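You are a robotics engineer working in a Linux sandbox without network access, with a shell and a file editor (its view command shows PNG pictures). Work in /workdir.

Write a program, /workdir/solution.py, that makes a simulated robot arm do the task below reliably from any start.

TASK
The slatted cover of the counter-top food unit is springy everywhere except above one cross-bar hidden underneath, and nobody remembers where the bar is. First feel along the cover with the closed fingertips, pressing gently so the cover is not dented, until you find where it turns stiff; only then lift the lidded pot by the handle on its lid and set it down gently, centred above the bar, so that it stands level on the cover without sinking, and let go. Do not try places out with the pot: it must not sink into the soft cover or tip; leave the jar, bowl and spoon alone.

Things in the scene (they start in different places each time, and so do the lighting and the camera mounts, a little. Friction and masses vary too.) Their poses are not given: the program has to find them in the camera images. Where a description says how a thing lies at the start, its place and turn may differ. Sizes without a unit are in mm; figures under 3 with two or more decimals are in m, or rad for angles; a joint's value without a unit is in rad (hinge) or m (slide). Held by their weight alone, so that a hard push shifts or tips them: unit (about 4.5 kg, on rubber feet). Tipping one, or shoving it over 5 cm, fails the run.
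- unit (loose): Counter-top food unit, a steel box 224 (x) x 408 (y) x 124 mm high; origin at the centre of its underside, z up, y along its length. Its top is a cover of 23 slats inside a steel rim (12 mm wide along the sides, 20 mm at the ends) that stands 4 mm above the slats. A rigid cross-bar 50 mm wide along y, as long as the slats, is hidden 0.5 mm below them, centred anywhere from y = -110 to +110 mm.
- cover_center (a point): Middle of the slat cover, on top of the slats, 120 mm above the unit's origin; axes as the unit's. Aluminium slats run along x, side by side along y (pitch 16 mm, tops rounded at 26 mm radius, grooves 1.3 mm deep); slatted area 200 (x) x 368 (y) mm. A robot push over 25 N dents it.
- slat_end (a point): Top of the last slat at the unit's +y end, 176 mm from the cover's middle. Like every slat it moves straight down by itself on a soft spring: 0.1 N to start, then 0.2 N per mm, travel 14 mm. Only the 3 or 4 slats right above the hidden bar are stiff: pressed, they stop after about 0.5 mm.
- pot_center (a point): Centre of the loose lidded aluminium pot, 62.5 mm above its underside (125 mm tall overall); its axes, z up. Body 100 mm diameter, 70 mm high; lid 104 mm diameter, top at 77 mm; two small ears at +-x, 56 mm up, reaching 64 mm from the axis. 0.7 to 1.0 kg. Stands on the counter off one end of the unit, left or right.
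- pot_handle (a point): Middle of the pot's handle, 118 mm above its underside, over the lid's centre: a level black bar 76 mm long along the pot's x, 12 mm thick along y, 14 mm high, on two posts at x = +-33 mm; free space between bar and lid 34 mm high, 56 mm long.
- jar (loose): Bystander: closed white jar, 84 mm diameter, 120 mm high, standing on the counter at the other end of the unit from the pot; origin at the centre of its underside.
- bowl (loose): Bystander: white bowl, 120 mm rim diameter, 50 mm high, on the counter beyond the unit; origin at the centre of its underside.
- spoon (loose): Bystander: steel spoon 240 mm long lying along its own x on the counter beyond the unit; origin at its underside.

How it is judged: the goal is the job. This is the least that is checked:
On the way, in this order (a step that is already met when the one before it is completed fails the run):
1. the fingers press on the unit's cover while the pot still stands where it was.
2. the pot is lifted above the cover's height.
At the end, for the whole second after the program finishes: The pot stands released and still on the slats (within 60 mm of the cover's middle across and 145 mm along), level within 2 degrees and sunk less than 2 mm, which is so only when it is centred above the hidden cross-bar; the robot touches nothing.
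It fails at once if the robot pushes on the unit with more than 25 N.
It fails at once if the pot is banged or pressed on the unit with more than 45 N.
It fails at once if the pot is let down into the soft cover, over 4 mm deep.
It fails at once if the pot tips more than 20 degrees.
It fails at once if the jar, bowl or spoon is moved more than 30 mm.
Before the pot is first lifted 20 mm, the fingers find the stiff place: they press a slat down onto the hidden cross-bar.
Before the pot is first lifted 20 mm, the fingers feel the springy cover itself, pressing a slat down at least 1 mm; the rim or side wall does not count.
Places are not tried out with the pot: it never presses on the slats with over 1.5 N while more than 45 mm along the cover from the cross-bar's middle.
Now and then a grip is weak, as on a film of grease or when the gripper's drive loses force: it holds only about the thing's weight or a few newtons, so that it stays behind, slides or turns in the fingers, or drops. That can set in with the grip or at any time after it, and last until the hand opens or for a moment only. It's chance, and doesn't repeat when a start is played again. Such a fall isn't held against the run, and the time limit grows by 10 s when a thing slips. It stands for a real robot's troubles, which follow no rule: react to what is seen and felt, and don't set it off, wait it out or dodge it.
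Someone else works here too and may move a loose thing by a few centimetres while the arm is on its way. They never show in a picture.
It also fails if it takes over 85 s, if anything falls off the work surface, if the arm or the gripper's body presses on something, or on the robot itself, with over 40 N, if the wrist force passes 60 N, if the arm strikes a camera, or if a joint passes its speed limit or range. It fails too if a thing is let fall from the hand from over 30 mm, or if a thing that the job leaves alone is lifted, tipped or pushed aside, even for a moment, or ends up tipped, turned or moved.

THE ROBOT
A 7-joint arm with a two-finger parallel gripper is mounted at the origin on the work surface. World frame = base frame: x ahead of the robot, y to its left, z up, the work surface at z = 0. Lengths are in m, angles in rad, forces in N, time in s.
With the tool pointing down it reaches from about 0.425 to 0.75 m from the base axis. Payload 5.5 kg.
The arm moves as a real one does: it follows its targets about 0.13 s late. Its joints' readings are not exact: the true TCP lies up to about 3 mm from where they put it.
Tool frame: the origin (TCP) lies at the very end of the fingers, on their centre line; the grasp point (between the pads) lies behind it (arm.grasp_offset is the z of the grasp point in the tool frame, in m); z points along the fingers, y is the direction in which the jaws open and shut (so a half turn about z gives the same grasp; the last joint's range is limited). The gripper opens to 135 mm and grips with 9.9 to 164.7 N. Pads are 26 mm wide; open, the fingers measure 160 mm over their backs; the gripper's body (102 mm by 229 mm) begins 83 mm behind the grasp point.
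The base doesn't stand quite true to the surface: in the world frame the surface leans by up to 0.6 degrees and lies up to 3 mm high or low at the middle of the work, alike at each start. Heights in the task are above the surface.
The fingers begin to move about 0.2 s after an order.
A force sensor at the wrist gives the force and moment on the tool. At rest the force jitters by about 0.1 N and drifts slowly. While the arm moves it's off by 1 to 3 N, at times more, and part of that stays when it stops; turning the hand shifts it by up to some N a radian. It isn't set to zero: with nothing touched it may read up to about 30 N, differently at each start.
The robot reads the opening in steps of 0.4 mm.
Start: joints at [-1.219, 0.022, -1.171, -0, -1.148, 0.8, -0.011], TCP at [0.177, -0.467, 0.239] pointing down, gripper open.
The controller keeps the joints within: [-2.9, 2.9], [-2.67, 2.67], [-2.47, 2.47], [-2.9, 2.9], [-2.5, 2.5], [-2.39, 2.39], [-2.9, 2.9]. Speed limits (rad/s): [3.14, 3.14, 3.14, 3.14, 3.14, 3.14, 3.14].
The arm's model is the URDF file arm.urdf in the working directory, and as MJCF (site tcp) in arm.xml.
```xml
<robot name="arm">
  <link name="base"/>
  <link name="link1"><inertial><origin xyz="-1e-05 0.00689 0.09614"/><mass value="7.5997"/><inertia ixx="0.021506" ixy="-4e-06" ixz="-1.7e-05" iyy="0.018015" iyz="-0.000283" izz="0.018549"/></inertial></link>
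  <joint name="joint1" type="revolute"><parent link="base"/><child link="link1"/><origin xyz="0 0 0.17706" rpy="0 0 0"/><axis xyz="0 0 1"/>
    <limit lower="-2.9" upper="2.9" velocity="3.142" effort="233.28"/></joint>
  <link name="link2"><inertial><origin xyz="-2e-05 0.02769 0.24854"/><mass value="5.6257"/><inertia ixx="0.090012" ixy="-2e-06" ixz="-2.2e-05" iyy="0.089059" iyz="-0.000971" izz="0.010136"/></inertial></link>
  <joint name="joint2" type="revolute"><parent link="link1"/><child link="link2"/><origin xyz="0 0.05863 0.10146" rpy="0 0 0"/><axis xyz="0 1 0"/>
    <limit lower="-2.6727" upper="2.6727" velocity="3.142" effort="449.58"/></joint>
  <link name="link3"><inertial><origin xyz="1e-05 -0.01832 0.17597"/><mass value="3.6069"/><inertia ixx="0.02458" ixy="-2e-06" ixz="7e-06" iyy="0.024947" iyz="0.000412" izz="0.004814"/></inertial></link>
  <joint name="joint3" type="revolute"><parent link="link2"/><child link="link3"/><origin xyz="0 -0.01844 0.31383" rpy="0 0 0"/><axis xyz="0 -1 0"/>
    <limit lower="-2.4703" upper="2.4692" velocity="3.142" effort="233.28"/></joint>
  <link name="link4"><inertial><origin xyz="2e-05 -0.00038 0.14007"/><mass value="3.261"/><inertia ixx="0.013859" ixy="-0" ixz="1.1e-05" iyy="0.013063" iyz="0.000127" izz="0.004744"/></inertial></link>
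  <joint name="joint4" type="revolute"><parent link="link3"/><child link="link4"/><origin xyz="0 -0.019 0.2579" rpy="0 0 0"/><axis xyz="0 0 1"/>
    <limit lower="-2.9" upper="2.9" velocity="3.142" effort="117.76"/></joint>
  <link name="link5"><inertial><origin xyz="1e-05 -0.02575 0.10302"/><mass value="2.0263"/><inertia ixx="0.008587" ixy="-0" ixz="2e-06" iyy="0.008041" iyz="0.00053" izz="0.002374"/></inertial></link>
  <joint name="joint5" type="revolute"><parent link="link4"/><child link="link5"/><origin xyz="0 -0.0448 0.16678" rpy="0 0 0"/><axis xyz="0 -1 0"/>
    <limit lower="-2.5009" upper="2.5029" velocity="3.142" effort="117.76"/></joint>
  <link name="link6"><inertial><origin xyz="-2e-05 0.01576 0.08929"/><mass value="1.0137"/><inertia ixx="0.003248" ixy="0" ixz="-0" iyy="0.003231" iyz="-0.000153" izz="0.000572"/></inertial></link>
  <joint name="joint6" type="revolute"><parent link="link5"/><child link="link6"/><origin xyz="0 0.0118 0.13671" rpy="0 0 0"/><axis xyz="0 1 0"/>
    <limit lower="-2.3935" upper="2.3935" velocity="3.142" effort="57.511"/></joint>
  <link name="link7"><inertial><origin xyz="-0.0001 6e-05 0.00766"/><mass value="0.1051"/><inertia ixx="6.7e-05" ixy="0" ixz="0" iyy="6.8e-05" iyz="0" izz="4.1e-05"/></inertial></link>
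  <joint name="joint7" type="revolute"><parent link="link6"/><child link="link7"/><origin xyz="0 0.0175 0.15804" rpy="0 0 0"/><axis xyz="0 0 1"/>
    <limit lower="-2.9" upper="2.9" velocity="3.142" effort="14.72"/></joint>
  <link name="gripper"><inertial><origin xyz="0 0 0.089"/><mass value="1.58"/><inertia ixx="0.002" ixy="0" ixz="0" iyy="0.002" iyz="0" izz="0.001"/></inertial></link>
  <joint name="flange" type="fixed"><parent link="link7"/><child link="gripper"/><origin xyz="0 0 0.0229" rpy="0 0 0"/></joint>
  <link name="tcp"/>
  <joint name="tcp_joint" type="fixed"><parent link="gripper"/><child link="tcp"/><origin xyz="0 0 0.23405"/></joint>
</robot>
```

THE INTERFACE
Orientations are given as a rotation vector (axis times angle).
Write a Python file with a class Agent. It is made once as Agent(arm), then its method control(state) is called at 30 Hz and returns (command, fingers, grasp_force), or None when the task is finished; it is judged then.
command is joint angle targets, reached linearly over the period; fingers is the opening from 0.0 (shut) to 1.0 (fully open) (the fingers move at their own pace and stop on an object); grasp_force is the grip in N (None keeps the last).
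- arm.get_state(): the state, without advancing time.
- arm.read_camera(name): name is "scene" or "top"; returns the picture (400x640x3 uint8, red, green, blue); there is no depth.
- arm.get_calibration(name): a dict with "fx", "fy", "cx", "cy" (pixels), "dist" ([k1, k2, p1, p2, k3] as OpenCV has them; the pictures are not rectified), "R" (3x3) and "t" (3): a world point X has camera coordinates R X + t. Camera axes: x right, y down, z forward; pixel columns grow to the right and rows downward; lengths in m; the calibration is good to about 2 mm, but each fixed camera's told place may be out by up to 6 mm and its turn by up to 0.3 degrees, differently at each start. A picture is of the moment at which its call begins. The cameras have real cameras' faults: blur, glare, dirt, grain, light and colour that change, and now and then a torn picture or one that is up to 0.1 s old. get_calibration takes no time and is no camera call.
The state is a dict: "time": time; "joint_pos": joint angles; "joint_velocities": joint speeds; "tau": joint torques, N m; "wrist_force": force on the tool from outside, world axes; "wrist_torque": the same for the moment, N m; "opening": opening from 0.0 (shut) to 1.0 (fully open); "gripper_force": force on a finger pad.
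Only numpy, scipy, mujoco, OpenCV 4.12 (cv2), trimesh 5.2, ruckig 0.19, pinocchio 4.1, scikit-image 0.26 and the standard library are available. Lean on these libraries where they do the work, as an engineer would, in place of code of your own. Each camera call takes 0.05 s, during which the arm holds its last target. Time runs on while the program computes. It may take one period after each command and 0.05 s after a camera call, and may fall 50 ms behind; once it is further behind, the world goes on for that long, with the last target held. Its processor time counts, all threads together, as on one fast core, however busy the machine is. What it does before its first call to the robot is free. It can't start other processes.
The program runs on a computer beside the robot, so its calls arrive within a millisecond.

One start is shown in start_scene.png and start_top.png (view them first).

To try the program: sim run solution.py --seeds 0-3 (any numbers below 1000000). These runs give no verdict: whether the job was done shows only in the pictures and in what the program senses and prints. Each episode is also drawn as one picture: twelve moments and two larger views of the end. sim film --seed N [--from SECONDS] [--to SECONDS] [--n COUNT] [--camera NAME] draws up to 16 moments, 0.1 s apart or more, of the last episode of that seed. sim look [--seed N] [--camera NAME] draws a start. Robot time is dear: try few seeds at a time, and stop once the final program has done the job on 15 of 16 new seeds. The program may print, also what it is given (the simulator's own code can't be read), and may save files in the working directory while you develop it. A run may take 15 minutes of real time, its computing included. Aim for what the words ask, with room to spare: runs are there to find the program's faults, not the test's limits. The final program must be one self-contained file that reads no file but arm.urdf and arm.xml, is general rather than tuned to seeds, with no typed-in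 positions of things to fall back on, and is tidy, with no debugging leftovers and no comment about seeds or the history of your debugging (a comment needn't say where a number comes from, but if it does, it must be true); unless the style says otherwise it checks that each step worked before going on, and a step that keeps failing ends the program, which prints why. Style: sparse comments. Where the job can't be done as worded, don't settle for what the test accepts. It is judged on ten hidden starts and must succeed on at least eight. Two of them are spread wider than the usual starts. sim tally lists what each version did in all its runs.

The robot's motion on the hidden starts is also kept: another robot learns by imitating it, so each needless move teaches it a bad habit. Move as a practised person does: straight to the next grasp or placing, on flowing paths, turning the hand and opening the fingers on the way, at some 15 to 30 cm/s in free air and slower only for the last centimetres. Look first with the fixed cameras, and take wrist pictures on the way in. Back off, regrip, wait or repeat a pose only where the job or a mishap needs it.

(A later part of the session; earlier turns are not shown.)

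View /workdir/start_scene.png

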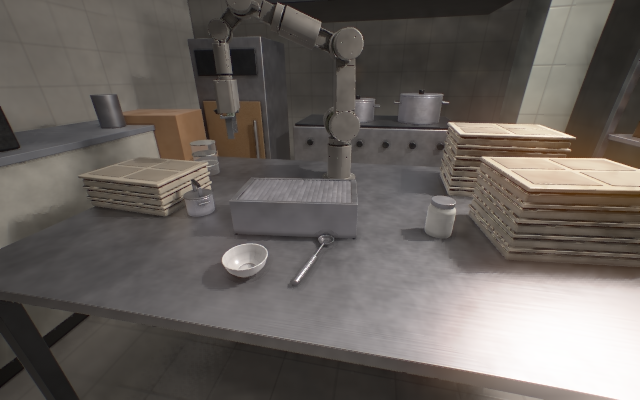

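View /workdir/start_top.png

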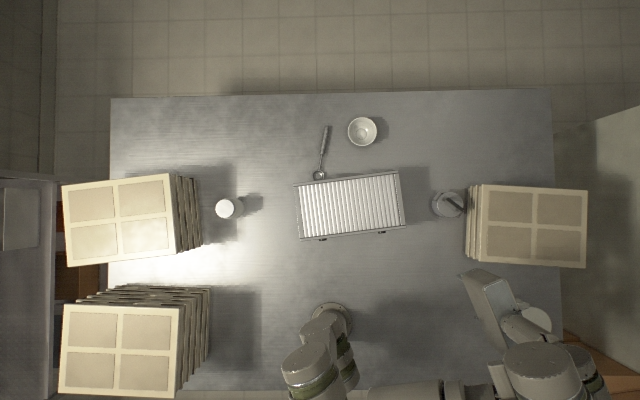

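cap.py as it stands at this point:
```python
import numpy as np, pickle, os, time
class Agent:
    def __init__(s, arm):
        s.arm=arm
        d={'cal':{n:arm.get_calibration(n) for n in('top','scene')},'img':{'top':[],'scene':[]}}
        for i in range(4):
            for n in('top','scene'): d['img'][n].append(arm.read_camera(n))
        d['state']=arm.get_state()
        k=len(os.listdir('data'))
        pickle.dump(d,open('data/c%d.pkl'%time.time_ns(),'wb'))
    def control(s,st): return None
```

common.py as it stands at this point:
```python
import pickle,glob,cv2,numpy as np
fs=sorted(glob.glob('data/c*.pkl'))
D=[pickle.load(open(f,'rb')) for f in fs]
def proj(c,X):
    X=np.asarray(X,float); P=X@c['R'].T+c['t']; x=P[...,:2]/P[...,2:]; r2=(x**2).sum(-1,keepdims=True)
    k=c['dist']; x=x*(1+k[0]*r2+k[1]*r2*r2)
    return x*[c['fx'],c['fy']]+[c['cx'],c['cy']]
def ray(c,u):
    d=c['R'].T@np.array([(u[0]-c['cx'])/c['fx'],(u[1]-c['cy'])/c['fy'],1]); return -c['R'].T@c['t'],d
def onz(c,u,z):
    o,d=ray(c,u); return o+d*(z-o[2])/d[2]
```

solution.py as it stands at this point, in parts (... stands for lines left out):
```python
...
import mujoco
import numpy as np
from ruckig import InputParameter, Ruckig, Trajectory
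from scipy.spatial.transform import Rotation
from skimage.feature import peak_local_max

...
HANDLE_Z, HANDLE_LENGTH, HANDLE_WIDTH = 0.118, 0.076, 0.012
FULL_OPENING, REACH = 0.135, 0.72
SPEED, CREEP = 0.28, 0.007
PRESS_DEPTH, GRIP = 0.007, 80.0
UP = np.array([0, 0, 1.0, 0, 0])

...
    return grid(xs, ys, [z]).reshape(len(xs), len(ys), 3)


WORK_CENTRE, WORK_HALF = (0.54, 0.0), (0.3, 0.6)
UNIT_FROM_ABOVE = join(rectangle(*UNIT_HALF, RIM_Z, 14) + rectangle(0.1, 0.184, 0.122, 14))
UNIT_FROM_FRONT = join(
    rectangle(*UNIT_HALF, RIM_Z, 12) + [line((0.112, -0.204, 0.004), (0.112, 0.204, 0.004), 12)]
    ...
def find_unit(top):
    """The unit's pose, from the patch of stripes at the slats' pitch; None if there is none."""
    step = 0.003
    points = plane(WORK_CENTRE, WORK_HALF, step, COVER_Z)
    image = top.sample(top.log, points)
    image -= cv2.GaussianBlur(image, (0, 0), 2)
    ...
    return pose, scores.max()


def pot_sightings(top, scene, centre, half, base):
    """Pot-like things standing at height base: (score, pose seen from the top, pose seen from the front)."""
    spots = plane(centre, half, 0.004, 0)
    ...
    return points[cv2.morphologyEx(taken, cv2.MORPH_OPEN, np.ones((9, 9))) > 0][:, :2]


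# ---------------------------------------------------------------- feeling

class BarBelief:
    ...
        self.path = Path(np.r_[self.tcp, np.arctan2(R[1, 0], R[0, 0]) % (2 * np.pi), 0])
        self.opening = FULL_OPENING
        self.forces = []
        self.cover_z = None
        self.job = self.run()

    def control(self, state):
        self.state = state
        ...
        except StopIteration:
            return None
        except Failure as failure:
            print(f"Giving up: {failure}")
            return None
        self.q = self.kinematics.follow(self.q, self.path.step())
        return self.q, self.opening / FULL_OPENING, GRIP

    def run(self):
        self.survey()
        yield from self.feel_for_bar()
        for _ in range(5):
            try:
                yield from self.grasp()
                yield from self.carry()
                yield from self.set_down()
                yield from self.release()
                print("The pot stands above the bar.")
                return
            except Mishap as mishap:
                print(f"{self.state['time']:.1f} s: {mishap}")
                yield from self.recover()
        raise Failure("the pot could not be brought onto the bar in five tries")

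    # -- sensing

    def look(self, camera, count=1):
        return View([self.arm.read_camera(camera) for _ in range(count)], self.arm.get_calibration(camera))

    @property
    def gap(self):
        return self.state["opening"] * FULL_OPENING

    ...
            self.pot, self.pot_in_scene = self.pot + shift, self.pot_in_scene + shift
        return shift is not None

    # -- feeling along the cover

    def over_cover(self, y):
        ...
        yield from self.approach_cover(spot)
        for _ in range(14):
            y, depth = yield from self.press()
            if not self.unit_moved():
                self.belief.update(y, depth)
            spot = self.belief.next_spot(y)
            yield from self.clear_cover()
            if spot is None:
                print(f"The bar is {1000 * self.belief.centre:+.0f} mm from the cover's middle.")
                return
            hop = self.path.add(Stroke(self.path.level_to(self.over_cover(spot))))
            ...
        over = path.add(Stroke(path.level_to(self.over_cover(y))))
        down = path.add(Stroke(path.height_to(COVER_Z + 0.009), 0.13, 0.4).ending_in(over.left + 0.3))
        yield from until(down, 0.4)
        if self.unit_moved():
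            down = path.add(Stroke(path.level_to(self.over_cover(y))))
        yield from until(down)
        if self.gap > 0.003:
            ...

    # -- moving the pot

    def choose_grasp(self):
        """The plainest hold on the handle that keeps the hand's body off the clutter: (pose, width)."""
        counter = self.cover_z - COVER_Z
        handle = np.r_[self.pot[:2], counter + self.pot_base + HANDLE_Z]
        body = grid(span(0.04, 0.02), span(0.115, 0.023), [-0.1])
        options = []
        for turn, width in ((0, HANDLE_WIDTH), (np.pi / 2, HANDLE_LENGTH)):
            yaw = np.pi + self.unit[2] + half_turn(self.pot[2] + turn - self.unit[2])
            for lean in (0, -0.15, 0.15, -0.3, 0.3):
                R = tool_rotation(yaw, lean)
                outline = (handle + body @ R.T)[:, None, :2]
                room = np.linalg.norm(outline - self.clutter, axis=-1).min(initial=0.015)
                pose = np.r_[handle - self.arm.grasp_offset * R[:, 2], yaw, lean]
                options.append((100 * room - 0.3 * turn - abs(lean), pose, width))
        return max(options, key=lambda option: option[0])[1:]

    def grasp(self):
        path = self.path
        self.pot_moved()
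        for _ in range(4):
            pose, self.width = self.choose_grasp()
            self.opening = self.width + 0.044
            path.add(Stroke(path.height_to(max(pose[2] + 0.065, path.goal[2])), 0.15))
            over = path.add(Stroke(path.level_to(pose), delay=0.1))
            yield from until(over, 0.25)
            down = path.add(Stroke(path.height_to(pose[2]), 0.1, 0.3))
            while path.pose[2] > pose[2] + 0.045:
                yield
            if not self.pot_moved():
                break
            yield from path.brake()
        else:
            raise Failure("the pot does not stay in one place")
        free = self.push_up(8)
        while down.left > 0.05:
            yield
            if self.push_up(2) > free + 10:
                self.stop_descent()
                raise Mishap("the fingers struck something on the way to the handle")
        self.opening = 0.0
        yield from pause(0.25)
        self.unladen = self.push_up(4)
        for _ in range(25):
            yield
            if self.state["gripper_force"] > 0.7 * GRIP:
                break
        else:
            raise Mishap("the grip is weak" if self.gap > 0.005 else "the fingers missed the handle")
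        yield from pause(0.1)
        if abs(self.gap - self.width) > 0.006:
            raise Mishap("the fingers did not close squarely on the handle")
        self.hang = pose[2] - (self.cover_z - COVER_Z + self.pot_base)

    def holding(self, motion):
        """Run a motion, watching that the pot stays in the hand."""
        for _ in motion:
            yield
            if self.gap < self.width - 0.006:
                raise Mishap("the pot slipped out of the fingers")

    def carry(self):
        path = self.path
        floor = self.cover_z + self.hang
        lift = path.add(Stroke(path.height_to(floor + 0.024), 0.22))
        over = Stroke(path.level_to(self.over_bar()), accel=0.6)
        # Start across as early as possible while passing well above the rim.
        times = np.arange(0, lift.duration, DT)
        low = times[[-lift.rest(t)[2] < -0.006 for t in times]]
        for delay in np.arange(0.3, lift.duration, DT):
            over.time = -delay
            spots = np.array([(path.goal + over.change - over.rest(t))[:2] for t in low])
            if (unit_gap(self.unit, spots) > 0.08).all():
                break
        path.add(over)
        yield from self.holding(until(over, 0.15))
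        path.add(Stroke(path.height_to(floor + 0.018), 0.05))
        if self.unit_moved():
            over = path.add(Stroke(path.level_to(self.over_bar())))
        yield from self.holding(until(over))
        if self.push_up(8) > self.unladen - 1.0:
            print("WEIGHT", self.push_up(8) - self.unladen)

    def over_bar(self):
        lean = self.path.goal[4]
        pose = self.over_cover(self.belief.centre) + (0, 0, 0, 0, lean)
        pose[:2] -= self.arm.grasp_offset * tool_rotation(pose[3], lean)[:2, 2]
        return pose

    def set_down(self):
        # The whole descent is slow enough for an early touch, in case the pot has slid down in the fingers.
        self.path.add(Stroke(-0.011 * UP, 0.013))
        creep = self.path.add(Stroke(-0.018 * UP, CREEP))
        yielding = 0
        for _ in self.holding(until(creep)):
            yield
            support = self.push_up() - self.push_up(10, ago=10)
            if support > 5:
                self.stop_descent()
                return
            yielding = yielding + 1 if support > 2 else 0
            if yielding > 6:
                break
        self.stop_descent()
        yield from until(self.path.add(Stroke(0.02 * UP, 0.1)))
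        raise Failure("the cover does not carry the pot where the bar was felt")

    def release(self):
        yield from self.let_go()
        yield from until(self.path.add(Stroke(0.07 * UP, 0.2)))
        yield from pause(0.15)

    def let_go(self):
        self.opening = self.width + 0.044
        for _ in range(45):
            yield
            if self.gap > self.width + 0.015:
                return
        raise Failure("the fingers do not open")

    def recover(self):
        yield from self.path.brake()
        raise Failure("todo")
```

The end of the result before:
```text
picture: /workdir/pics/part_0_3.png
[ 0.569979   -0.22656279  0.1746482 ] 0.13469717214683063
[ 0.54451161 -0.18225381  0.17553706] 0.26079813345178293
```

View /workdir/pics/part_0_3.png

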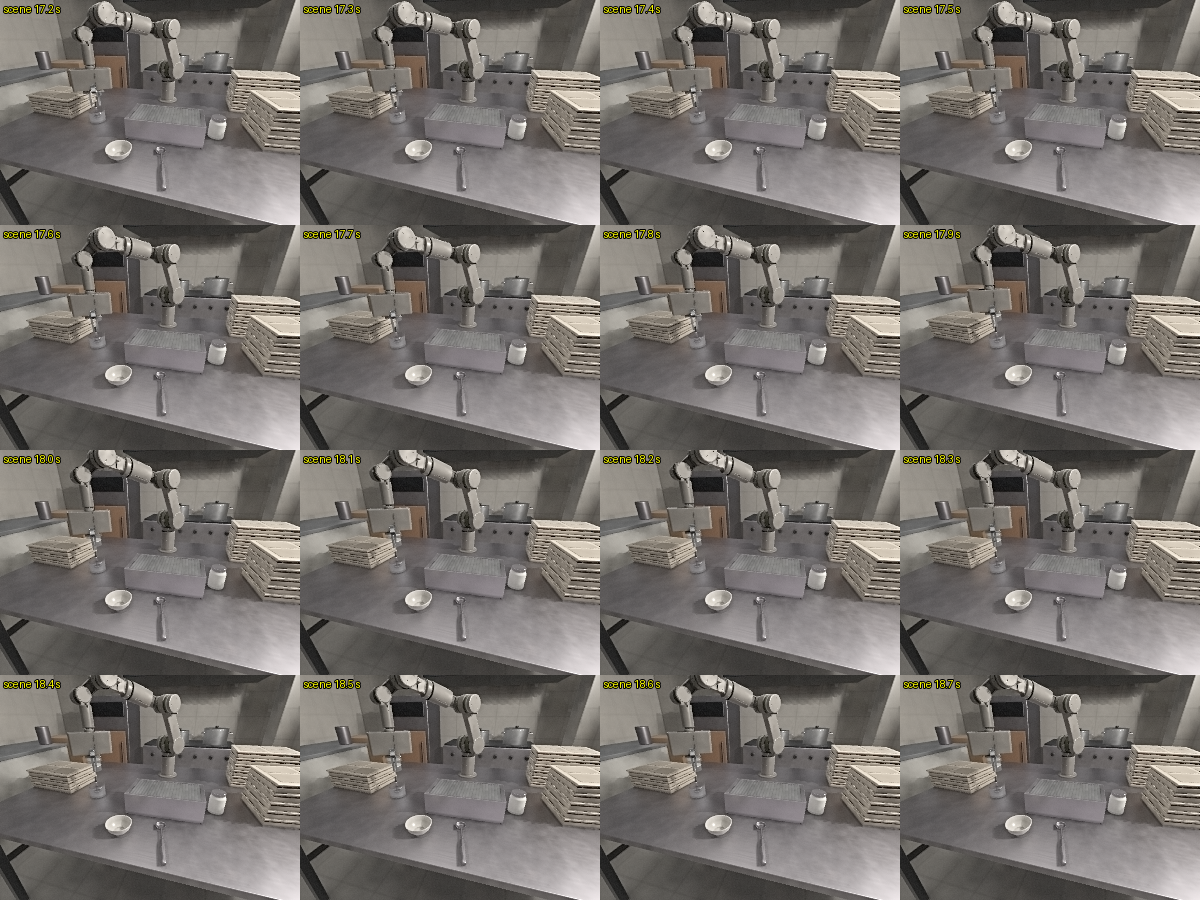

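```bash
cd /workdir; python - <<'E'
s=open('solution.py').read()
def rep(a,b):
    global s
    assert s.count(a)==1,a
    s=s.replace(a,b)
def between(a,b,new):
    global s
    i=s.index(a); j=s.index(b,i) if b else len(s)
    s=s[:i]+new+s[j:]
rep("from scipy.spatial.transform","from scipy.spatial import KDTree\nfrom scipy.spatial.transform")
rep("PRESS_DEPTH, GRIP = 0.007, 80.0","PRESS_DEPTH, GRIP, JAW_PLAY = 0.007, 45.0, 0.044")
rep("WORK_CENTRE, WORK_HALF = (0.54, 0.0), (0.3, 0.6)\n","")
rep("points = plane(WORK_CENTRE, WORK_HALF, step, COVER_Z)","points = plane((0.54, 0), (0.3, 0.6), step, COVER_Z)")
between("def pot_sightings","# ---------------------------------------------------------------- feeling",'''def pot_sightings(top, scene, unit, centre, half, base):
    """Pot-like things on the counter (base 0) or on the unit: (score, pose from the top, pose from the front)."""
    spots = plane(centre, half, 0.004, 0)
    maps = [view.edge_score(pot_outline(view, np.array(centre), base), spots.reshape(-1, 3)).reshape(spots.shape[:2])
            for view in (top, scene)]
    # The two cameras' calibrations disagree by some millimetres, most along the front camera's line of sight.
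    joint = maps[0] + cv2.dilate(maps[1], np.ones((11, 7)))
    gap = unit_gap(unit, spots[..., :2])
    joint *= gap < 0.01 if base else gap > 0.03
    for peak in peak_local_max(joint, 4, num_peaks=8, exclude_border=False):
        above, a = fit_pot(top, spots[tuple(peak)], base, (0.006, 0.006), np.pi / 2)
        front, b = fit_pot(scene, above, base, (0.024, 0.015), 0.13)
        yield a + b, above, front


def find_clutter(top, unit, near):
    """Places on the counter around near that are taken by coloured things such as tray stacks."""
    points = plane(near, (0.2, 0.2), 0.005, 0)
    colour = np.log(cv2.GaussianBlur(np.float32(top.sample(top.picture, points)), (0, 0), 1.5) + 5)
    yellow = colour @ (1, 1, -2)
    taken = np.uint8((yellow > np.percentile(yellow, 40) + 0.18) & (unit_gap(unit, points[..., :2]) > 0.04))
    return KDTree(points[cv2.morphologyEx(taken, cv2.MORPH_OPEN, np.ones((9, 9))) > 0][:, :2])


''')
between("    def run(self):","    # -- sensing",'''    def run(self):
        self.survey()
        yield from self.feel_for_bar()
        for _ in range(5):
            try:
                yield from self.grasp()
                yield from self.carry()
                yield from self.set_down()
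                yield from self.release()
                break
            except Mishap as mishap:
                self.report(mishap)
                yield from self.recover()
                if self.pot_is_over_bar():
                    break
        else:
            raise Failure("the pot could not be brought onto the bar in five tries")
        self.report("the pot stands above the bar")

    def report(self, text):
        print(f"{self.state['time']:.1f} s: {text}")

''')
rep('''print(f"Giving up: {failure}")''','''self.report(f"giving up, {failure}")''')
rep('''print(f"The bar is {1000 * self.belief.centre:+.0f} mm from the cover's middle.")''','''self.report(f"the bar is {1000 * self.belief.centre:+.0f} mm from the cover's middle")''')
between("            ends = [","    # -- feeling along",'''            if self.locate_pot(top, scene, [((0.52, y), (0.26, 0.24), 0.0) for y in (-0.36, 0.36)]):
                return
        raise Failure("the unit is not to be seen" if self.unit is None else "the pot is not to be seen")

    def locate_pot(self, top, scene, regions):
        sightings = [(*sighting, base) for centre, half, base in regions
                     for sighting in pot_sightings(top, scene, self.unit, centre, half, base)]
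        if not sightings or max(s[0] for s in sightings) < 0.85:
            return False
        _, above, self.pot_in_scene, self.pot_base = max(sightings, key=lambda s: s[0])
        self.pot = above + (self.pot_in_scene - above) * (0.15, 0.5, 0)
        self.clutter = find_clutter(top, self.unit, self.pot)
        return True

    def shift_seen(self, fit, pose, turn):
        """How a thing has moved since the front camera saw it at pose; None unless two pictures agree that it has."""
        last = None
        for _ in range(5):
            scene = self.look("scene")
            best, score = fit(scene, pose, (0.06, 0.06), turn)
            if np.linalg.norm((best - pose)[:2]) < 0.007 or score < fit(scene, pose, (0.004, 0.003), 0)[1] + 0.08:
                if last is None:
                    return None
                best = None
            elif last is not None and np.linalg.norm((best - last)[:2]) < 0.007:
                return (best + last) / 2 - pose
            last = best
            yield
        return None

    def unit_moved(self):
        def fit(view, pose, reach, turn):
            return fit_unit(view, UNIT_FROM_FRONT, pose, reach, turn)

        shift = yield from self.shift_seen(fit, self.unit_in_scene, 0.08)
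        if shift is not None:
            self.report(f"the unit has moved by {np.round(1000 * shift[:2])} mm")
            self.unit, self.unit_in_scene = self.unit + shift, self.unit_in_scene + shift
        return shift is not None

    def pot_moved(self):
        def fit(view, pose, reach, turn):
            return fit_pot(view, pose, self.pot_base, reach, turn)

        shift = yield from self.shift_seen(fit, self.pot_in_scene, 0.52)
        if shift is not None:
            self.report(f"the pot has moved by {np.round(1000 * shift[:2])} mm")
            self.pot, self.pot_in_scene = self.pot + shift, self.pot_in_scene + shift
        return shift is not None

    def pot_is_over_bar(self):
        across, along = local(self.unit, self.pot[:2])
        return self.pot_base > 0 and abs(across) < 0.04 and abs(along - self.belief.centre) < 0.006

''')
rep("            if not self.unit_moved():","            if not (yield from self.unit_moved()):")
rep("""        if self.unit_moved():
            down =""","""        if (yield from self.unit_moved()):
            down =""")
between("    def choose_grasp",None,'''    def choose_grasp(self):
        """The plainest hold on the handle that keeps the hand's body off the clutter: (pose, width)."""
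        handle = np.r_[self.pot[:2], self.cover_z - COVER_Z + self.pot_base + HANDLE_Z]
        body = grid(span(0.04, 0.02), span(0.115, 0.023), [-0.1])
        options = []
        for turn, width in ((0, HANDLE_WIDTH), (np.pi / 2, HANDLE_LENGTH)):
            yaw = np.pi + self.unit[2] + half_turn(self.pot[2] + turn - self.unit[2])
            for lean in (0, -0.15, 0.15, -0.3, 0.3):
                R = tool_rotation(yaw, lean)
                room = self.clutter.query((handle + body @ R.T)[:, :2])[0]
                cost = 100 * np.maximum(0.015 - room, 0).sum() + 0.3 * turn + abs(lean)
                options.append((cost, np.r_[handle - self.arm.grasp_offset * R[:, 2], yaw, lean], width))
        return min(options, key=lambda option: option[0])[1:]

    def grasp(self):
        path = self.path
        pose, self.width = self.choose_grasp()
        if abs(path.goal[2] - pose[2] - 0.065) > 0.02:
            rise = path.add(Stroke(path.height_to(pose[2] + 0.065), 0.2))
            yield from until(rise, rise.duration - 0.1)
        yield from self.pot_moved()
        for _ in range(5):
            pose, self.width = self.choose_grasp()
            self.opening = self.width + JAW_PLAY
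            yield from until(path.add(Stroke(path.level_to(pose))), 0.4)
            if (yield from self.pot_moved()):
                continue
            yield from until(path.add(Stroke(path.height_to(pose[2] + 0.04), 0.1, 0.3)), 0.3)
            if not (yield from self.pot_moved()):
                break
        else:
            raise Failure("the pot does not stay in one place")
        down, free = path.add(Stroke(path.height_to(pose[2]), 0.08, 0.3)), self.push_up(8)
        for _ in until(down, 0.1):
            yield
            if self.push_up() > free + 10:
                self.stop_descent()
                raise Mishap("the fingers struck something on the way to the handle")
        self.hang = pose[2] - (self.cover_z - COVER_Z + self.pot_base)
        yield from self.close_on_handle()

    def close_on_handle(self):
        for _ in range(3):
            self.opening, settled = 0.0, 0
            for _ in range(30):
                yield
                settled = settled + 1 if self.gap < self.width + 0.005 else 0
                if settled > 3:
                    break
            if abs(self.gap - self.width) > 0.005:
                raise Mishap("the fingers did not close on the handle")
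            if self.state["gripper_force"] > 0.6 * GRIP:
                return
            self.report("the grip is weak")
            yield from self.let_go()
        raise Failure("the gripper does not build up its force")

    def holding(self, motion):
        """Run a motion, watching that the pot stays in the hand."""
        for _ in motion:
            yield
            if self.gap < self.width - 0.006:
                raise Mishap("the pot slipped out of the fingers")

    def over_bar(self):
        """With the jaw axis along the cover, the jaws themselves centre the pot over the bar."""
        lean = self.path.goal[4]
        pose = self.over_cover(self.belief.centre) + (0, 0, 0, 0, lean)
        pose[:2] -= self.arm.grasp_offset * tool_rotation(pose[3], lean)[:2, 2]
        return pose

    def carry(self):
        path, floor = self.path, self.cover_z + self.hang
        lift = path.add(Stroke(path.height_to(floor + 0.028), 0.22))
        over = Stroke(path.level_to(self.over_bar()), accel=0.6)
        # Start across as early as still takes the pot well above the rim.
        low = [t for t in np.arange(0, lift.duration, DT) if lift.rest(t)[2] > 0.006]
        for delay in np.arange(0.3, lift.duration, DT):
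            over.time = -delay
            if all(unit_gap(self.unit, (path.goal + over.change - over.rest(t))[:2]) > 0.08 for t in low):
                break
        path.add(over)
        yield from self.holding(until(over, 0.25))
        if (yield from self.unit_moved()):
            over = path.add(Stroke(path.level_to(self.over_bar())))
        yield from self.holding(until(over, 0.2))
        path.add(Stroke(path.height_to(floor + 0.019), 0.04))
        yield from self.holding(until(over))

    def set_down(self):
        path, floor = self.path, self.cover_z + self.hang
        # The whole descent is slow enough for an early touch, in case the pot has slid down in the fingers.
        path.add(Stroke(-0.011 * UP, 0.013))
        for _ in range(4):
            yielding = 0
            for _ in self.holding(until(path.add(Stroke(path.height_to(floor - 0.010), CREEP)))):
                yield
                hanging = self.push_up(10, ago=10)
                support = self.push_up() - hanging
                yielding = yielding + 1 if support > 2 and self.tcp[2] < floor else 0
                if support > 5 or yielding > 6:
                    break
            self.stop_descent()
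            if support <= 5:
                break
            yield from self.holding(pause(0.13))
            if self.push_up(3) - hanging > 2.5:
                return
        yield from until(path.add(Stroke(0.02 * UP, 0.1)))
        raise Failure("the cover does not carry the pot where the bar was felt")

    def let_go(self):
        self.opening = self.width + JAW_PLAY
        for _ in range(45):
            yield
            if self.gap > self.width + 0.015:
                return
        raise Failure("the fingers do not open")

    def release(self):
        yield from self.let_go()
        yield from until(self.path.add(Stroke(0.07 * UP, 0.2)))
        target = self.over_cover(self.belief.centre)
        expected = np.r_[target[:2] + (self.pot_in_scene - self.pot)[:2], target[3] + (self.width > HANDLE_WIDTH) * np.pi / 2]
        for _ in range(2):
            yield from pause(0.1)
            seen, score = fit_pot(self.look("scene"), expected, COVER_Z, (0.036, 0.03), 0.13)
            print("CHECK", local(np.r_[expected[:2], self.unit[2]], seen[:2]).round(4), score)
            if score > 0.3 and abs(local(self.unit, seen[:2])[1] - local(self.unit, expected[:2])[1]) < 0.014:
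                return
        raise Mishap("the pot is not seen standing where it was put")

    def recover(self):
        """Open the hand and find the pot again."""
        path, lost_at = self.path, self.tcp[:2]
        stayed_behind = self.gap < self.width - 0.006 and np.linalg.norm(lost_at - self.pot[:2]) < 0.012
        yield from path.brake()
        yield from self.let_go()
        if stayed_behind and self.tcp[2] > self.pot_base + HANDLE_Z + 0.02 and not self.retried:
            self.retried = True
            return
        self.retried = False
        # Take the arm out from under the top camera's view of the pot.
        rise = path.add(Stroke(path.height_to(COVER_Z + HANDLE_Z + 0.06), 0.2))
        aside = np.r_[0.45, 0.4 * lost_at[1] - np.copysign(0.22, lost_at[1]), 0, np.pi + self.unit[2], 0]
        yield from until(path.add(Stroke(path.level_to(aside), delay=max(rise.duration - 0.4, 0))))
        for _ in range(3):
            yield from pause(0.1)
            yield from self.unit_moved()
            regions = [(lost_at, (0.16, 0.16), base) for base in (0.0, COVER_Z - 0.003)]
            if self.locate_pot(self.look("top", 3), self.look("scene", 3), regions):
                return
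        raise Failure("the pot is not to be seen standing anywhere near")
''')
rep("        self.cover_z = None\n","        self.cover_z = None\n        self.retried = False\n")
open('solution.py','w').write(s)
E
sed -i 's/range(4)/range(3)/' cap.py; sim run cap.py --seeds 100-129 | tail -1
cat > t5.py <<'E'
from common import D
import solution as S, numpy as np, time, cv2
from solution import *
class Arm:
    grasp_offset=-.0115
    def __init__(s,d): s.d=d; s.i={'top':-1,'scene':-1}
    def get_state(s): return s.d['state']
    def get_calibration(s,n): return s.d['cal'][n]
    def read_camera(s,n): s.i[n]+=1; return s.d['img'][n][s.i[n]%3]
def drive(g):
    try:
        while True: next(g)
    except StopIteration as e: return e.value
orig=S.pot_sightings; rec=[]
def ps(*a):
    for i,r in enumerate(orig(*a)): rec.append((r[0],i,r[1])); yield r
S.pot_sightings=ps
rng=np.random.default_rng(0); ims=[]
for k,d in enumerate(D):
    a=Agent(Arm(d)); rec.clear(); t=time.time(); a.report=lambda x:None
    a.survey(); t=time.time()-t; rec.sort(key=lambda r:-r[0]); nxt=[r for r in rec if np.linalg.norm((r[2]-rec[0][2])[:2])>.03][0]
    a.cover_z=.12; pose,w=a.choose_grasp()
    t1=time.time(); um=drive(a.unit_moved()); t2=time.time(); pm=drive(a.pot_moved()); t3=time.time()
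    out=[]
    for key,f,ang in(('unit',a.unit_moved,.04),('pot',a.pot_moved,.2)):
        e=[]
        for _ in range(4):
            true=getattr(a,key).copy(); ts=getattr(a,key+'_in_scene').copy(); th=rng.uniform(0,7); sh=np.r_[rng.uniform(.015,.04)*np.array([np.cos(th),np.sin(th)]),rng.uniform(-ang,ang)]
            setattr(a,key,true+sh); setattr(a,key+'_in_scene',ts+sh); drive(f()); e.append(getattr(a,key)-true); setattr(a,key,true); setattr(a,key+'_in_scene',ts)
        out.append((np.abs(e).max(0)*[1e3,1e3,57]).round().astype(int))
    print(k,a.unit.round(2),a.pot.round(2),'sc %.2f rank %d next %.2f'%(rec[0][0],rec[0][1],nxt[0]),'w',w,'lean',pose[4],um,pm,*out,'t %.2f %.3f %.3f'%(t,t2-t1,t3-t2))
    v=View([d['img']['top'][0]],d['cal']['top']); im=cv2.resize(cv2.normalize(v.picture[90:290,150:510,::-1],None,0,255,32),None,fx=1.1,fy=1.1)
    def dr(P,c):
        for u in v.project(P).reshape(-1,2): cv2.circle(im,tuple(((u-[150,90])*1.1).round().astype(int)),0,c,-1)
    dr(place(UNIT_FROM_ABOVE[0],a.unit),(0,0,255)); dr(place([(x,0,.118) for x in span(.05,.005)],a.pot),(0,255,0))
    if a.clutter.n: dr(np.c_[a.clutter.data,np.zeros(a.clutter.n)][::3],(255,0,0))
    cv2.putText(im,str(k),(2,14),0,.5,(0,0,255)); ims.append(im)
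cv2.imwrite('v.png',np.vstack([np.hstack(ims[i:i+5]) for i in range(0,50,5)]))
E
python t5.py
```

View /workdir/v.png

```text
30 run
0 [0.43 0.06 0.02] [0.41 0.41 1.51] sc 1.21 rank 0 next 0.60 w 0.012 lean 0.0 False False [0 0 0] [ 3  2 10] t 0.20 0.026 0.006
1 [0.56 0.08 0.01] [ 0.53 -0.42  0.57] sc 1.50 rank 0 next 0.63 w 0.012 lean 0.0 False False [0 1 0] [2 1 1] t 0.18 0.027 0.006
2 [ 0.52 -0.01 -0.03] [ 0.49 -0.34  1.12] sc 1.60 rank 0 next 0.58 w 0.012 lean 0.0 False False [2 2 1] [4 3 4] t 0.18 0.026 0.006
3 [0.55 0.09 0.07] [ 0.57 -0.3   1.28] sc 1.58 rank 1 next 0.79 w 0.012 lean 0.0 False False [1 0 0] [17  4  5] t 0.18 0.026 0.006
4 [ 0.46 -0.08  0.11] [0.55 0.3  0.76] sc 1.72 rank 0 next 0.80 w 0.012 lean 0.0 False False [2 1 0] [1 0 2] t 0.17 0.030 0.006
5 [ 0.51 -0.13  0.04] [ 0.53 -0.42  1.22] sc 1.45 rank 1 next 0.83 w 0.012 lean 0.0 False False [1 1 0] [1 0 1] t 0.20 0.030 0.007
6 [ 0.59 -0.04  0.02] [0.53 0.39 0.42] sc 1.00 rank 0 next 0.63 w 0.012 lean 0.0 False False [4 1 1] [10  2 10] t 0.21 0.031 0.008
7 [ 0.41  0.12 -0.09] [ 0.46 -0.38 -1.02] sc 1.35 rank 0 next 0.88 w 0.012 lean 0.0 False False [0 1 0] [1 1 9] t 0.21 0.032 0.006
8 [ 0.59 -0.12  0.09] [ 0.44  0.31 -1.54] sc 1.72 rank 0 next 0.77 w 0.012 lean 0.0 False False [10 11  2] [0 1 1] t 0.17 0.025 0.007
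9 [ 0.64 -0.03  0.08] [ 0.46  0.47 -0.08] sc 1.63 rank 0 next 0.86 w 0.076 lean 0.0 False False [0 0 0] [1 1 5] t 0.18 0.030 0.006
10 [0.53 0.13 0.12] [0.54 0.44 1.19] sc 1.46 rank 0 next 0.71 w 0.012 lean 0.0 False False [0 1 0] [8 4 0] t 0.21 0.031 0.006
11 [ 0.46  0.12 -0.06] [ 0.58 -0.3  -0.5 ] sc 1.49 rank 0 next 0.78 w 0.012 lean 0.0 False False [0 0 0] [1 0 1] t 0.21 0.032 0.007
12 [ 0.51 -0.02 -0.12] [0.45 0.46 0.32] sc 1.47 rank 0 next 0.76 w 0.076 lean 0.0 False False [10  2  1] [1 1 5] t 0.20 0.031 0.007
13 [0.6  0.1  0.14] [ 0.53 -0.37 -1.04] sc 1.47 rank 0 next 0.59 w 0.012 lean 0.0 False False [0 1 0] [1 0 3] t 0.22 0.030 0.007
14 [ 0.48 -0.08  0.11] [ 0.41  0.28 -1.02] sc 1.43 rank 0 next 0.60 w 0.012 lean 0.0 False False [18 10  0] [1 0 2] t 0.21 0.033 0.006
15 [0.46 0.09 0.13] [0.43 0.41 0.99] sc 1.45 rank 0 next 0.76 w 0.012 lean 0.0 False False [0 1 1] [2 1 2] t 0.20 0.034 0.006
16 [ 0.57 -0.05 -0.04] [ 0.42  0.27 -1.17] sc 1.28 rank 0 next 0.64 w 0.012 lean 0.0 False False [3 2 1] [0 0 1] t 0.21 0.033 0.006
17 [0.45 0.04 0.02] [ 0.48 -0.33 -1.19] sc 1.59 rank 0 next 0.68 w 0.012 lean 0.0 False False [1 0 0] [2 1 7] t 0.20 0.030 0.007
18 [ 0.59 -0.13  0.13] [0.39 0.43 0.55] sc 1.29 rank 0 next 0.59 w 0.012 lean 0.3 False False [6 4 2] [ 4  3 34] t 0.21 0.030 0.007
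19 [ 0.43  0.13 -0.01] [0.53 0.44 1.14] sc 1.43 rank 0 next 0.86 w 0.012 lean 0.0 False False [0 1 0] [2 1 2] t 0.21 0.031 0.007
20 [ 0.46 -0.1   0.01] [ 0.5  -0.43  0.  ] sc 1.57 rank 0 next 0.71 w 0.012 lean 0.0 False False [8 5 2] [1 1 2] t 0.23 0.033 0.009
21 [0.46 0.03 0.04] [ 0.43 -0.47  1.46] sc 1.61 rank 0 next 0.89 w 0.012 lean 0.0 False False [1 0 0] [1 1 1] t 0.24 0.031 0.007
22 [ 0.47 -0.13  0.13] [ 0.39 -0.47 -1.3 ] sc 1.48 rank 0 next 0.71 w 0.012 lean 0.0 False False [18  9  1] [1 1 2] t 0.22 0.039 0.008
23 [ 0.5  -0.08  0.12] [0.4  0.27 0.99] sc 1.56 rank 0 next 1.00 w 0.012 lean 0.0 False False [1 1 0] [1 0 4] t 0.23 0.039 0.006
24 [0.58 0.14 0.1 ] [ 0.43 -0.44  0.86] sc 1.58 rank 0 next 0.56 w 0.012 lean 0.0 False False [5 1 0] [1 1 1] t 0.22 0.039 0.008
25 [ 0.45  0.14 -0.04] [ 0.49 -0.42  1.56] sc 1.47 rank 0 next 0.74 w 0.012 lean 0.0 False False [1 1 1] [1 0 1] t 0.22 0.040 0.008
26 [ 0.5  -0.01  0.07] [ 0.44 -0.48 -0.08] sc 1.62 rank 0 next 0.53 w 0.076 lean 0.0 False False [1 1 0] [0 1 1] t 0.24 0.041 0.008
27 [ 0.52 -0.15  0.13] [ 0.56 -0.45  0.02] sc 1.36 rank 0 next 0.69 w 0.012 lean 0.0 False False [1 0 0] [2 1 1] t 0.28 0.042 0.009
28 [ 0.61 -0.02  0.08] [0.58 0.31 1.17] sc 1.49 rank 0 next 0.57 w 0.012 lean 0.0 False False [1 1 0] [3 1 2] t 0.23 0.035 0.008
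29 [ 0.48 -0.01  0.09] [ 0.42  0.35 -1.25] sc 1.40 rank 0 next 0.61 w 0.012 lean 0.0 False False [1 1 0] [1 1 4] t 0.22 0.035 0.008
30 [ 0.55  0.05 -0.05] [0.51 0.4  0.36] sc 1.58 rank 0 next 0.56 w 0.012 lean 0.0 False False [1 1 0] [1 0 1] t 0.23 0.042 0.009
31 [0.52 0.06 0.04] [ 0.52 -0.46  0.76] sc 1.45 rank 0 next 0.52 w 0.012 lean 0.0 False False [1 1 0] [30 23  5] t 0.24 0.034 0.008
32 [ 0.54 -0.01  0.09] [0.41 0.46 0.68] sc 1.52 rank 0 next 0.64 w 0.012 lean 0.0 False False [1 1 0] [6 1 4] t 0.22 0.033 0.008
33 [0.45 0.02 0.06] [ 0.42  0.45 -0.5 ] sc 1.27 rank 0 next 0.61 w 0.076 lean 0.15 False False [2 1 1] [1 0 1] t 0.23 0.035 0.008
34 [0.51 0.04 0.04] [0.37 0.35 0.99] sc 1.67 rank 0 next 0.60 w 0.012 lean 0.0 False False [2 1 1] [1 0 1] t 0.22 0.035 0.007
35 [0.47 0.07 0.1 ] [0.55 0.45 0.02] sc 1.00 rank 0 next 0.75 w 0.012 lean 0.0 False False [14  6  1] [ 1  0 12] t 0.23 0.034 0.007
36 [0.59 0.1  0.12] [ 0.54  0.39 -0.94] sc 1.37 rank 0 next 0.85 w 0.012 lean 0.0 False False [5 1 1] [0 1 2] t 0.23 0.028 0.008
37 [0.58 0.03 0.08] [0.56 0.44 0.34] sc 1.24 rank 0 next 0.63 w 0.012 lean 0.0 True False [0 1 0] [3 1 7] t 0.20 0.064 0.009
38 [0.48 0.1  0.11] [ 0.38  0.38 -0.11] sc 1.29 rank 0 next 0.64 w 0.012 lean 0.0 True False [0 1 0] [4 1 0] t 0.23 0.068 0.010
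39 [0.56 0.02 0.1 ] [ 0.46  0.42 -0.65] sc 1.33 rank 0 next 0.91 w 0.012 lean 0.0 False False [1 1 0] [ 0  0 12] t 0.21 0.028 0.007
40 [0.47 0.02 0.04] [ 0.54 -0.3   1.17] sc 1.60 rank 0 next 0.81 w 0.012 lean 0.0 False False [0 1 0] [1 1 1] t 0.21 0.034 0.008
41 [0.59 0.01 0.01] [ 0.42  0.34 -0.57] sc 1.62 rank 0 next 0.65 w 0.012 lean 0.0 False False [2 0 0] [14  7  7] t 0.22 0.032 0.008
42 [0.49 0.06 0.09] [ 0.52 -0.38  0.29] sc 1.24 rank 0 next 0.61 w 0.012 lean 0.0 False False [20  7  2] [1 2 2] t 0.22 0.043 0.008
43 [ 0.47 -0.03 -0.  ] [ 0.58  0.3  -1.43] sc 0.97 rank 0 next 0.72 w 0.012 lean 0.0 False False [10  2  1] [1 0 1] t 0.23 0.033 0.009
44 [ 0.57 -0.01  0.07] [ 0.38  0.28 -1.22] sc 1.25 rank 0 next 0.65 w 0.012 lean 0.0 False False [2 0 0] [1 1 1] t 0.21 0.032 0.009
45 [0.51 0.06 0.07] [ 0.45  0.4  -0.42] sc 1.66 rank 0 next 0.75 w 0.012 lean 0.0 False False [0 1 0] [2 1 1] t 0.20 0.032 0.008
46 [0.6  0.01 0.15] [ 0.49 -0.44  0.05] sc 1.57 rank 0 next 0.87 w 0.012 lean 0.0 False False [1 1 0] [0 1 1] t 0.22 0.027 0.007
47 [ 0.54 -0.08  0.12] [ 0.57 -0.38 -0.05] sc 1.41 rank 0 next 0.70 w 0.012 lean 0.0 False False [15  1  0] [1 0 1] t 0.24 0.029 0.008
48 [0.45 0.08 0.12] [ 0.53  0.42 -0.18] sc 1.71 rank 0 next 0.72 w 0.012 lean 0.0 False False [2 1 0] [0 0 1] t 0.23 0.037 0.009
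49 [ 0.47 -0.13  0.11] [ 0.45  0.35 -0.24] sc 1.51 rank 0 next 0.95 w 0.012 lean 0.0 False False [2 2 0] [1 1 1] t 0.24 0.034 0.007
```

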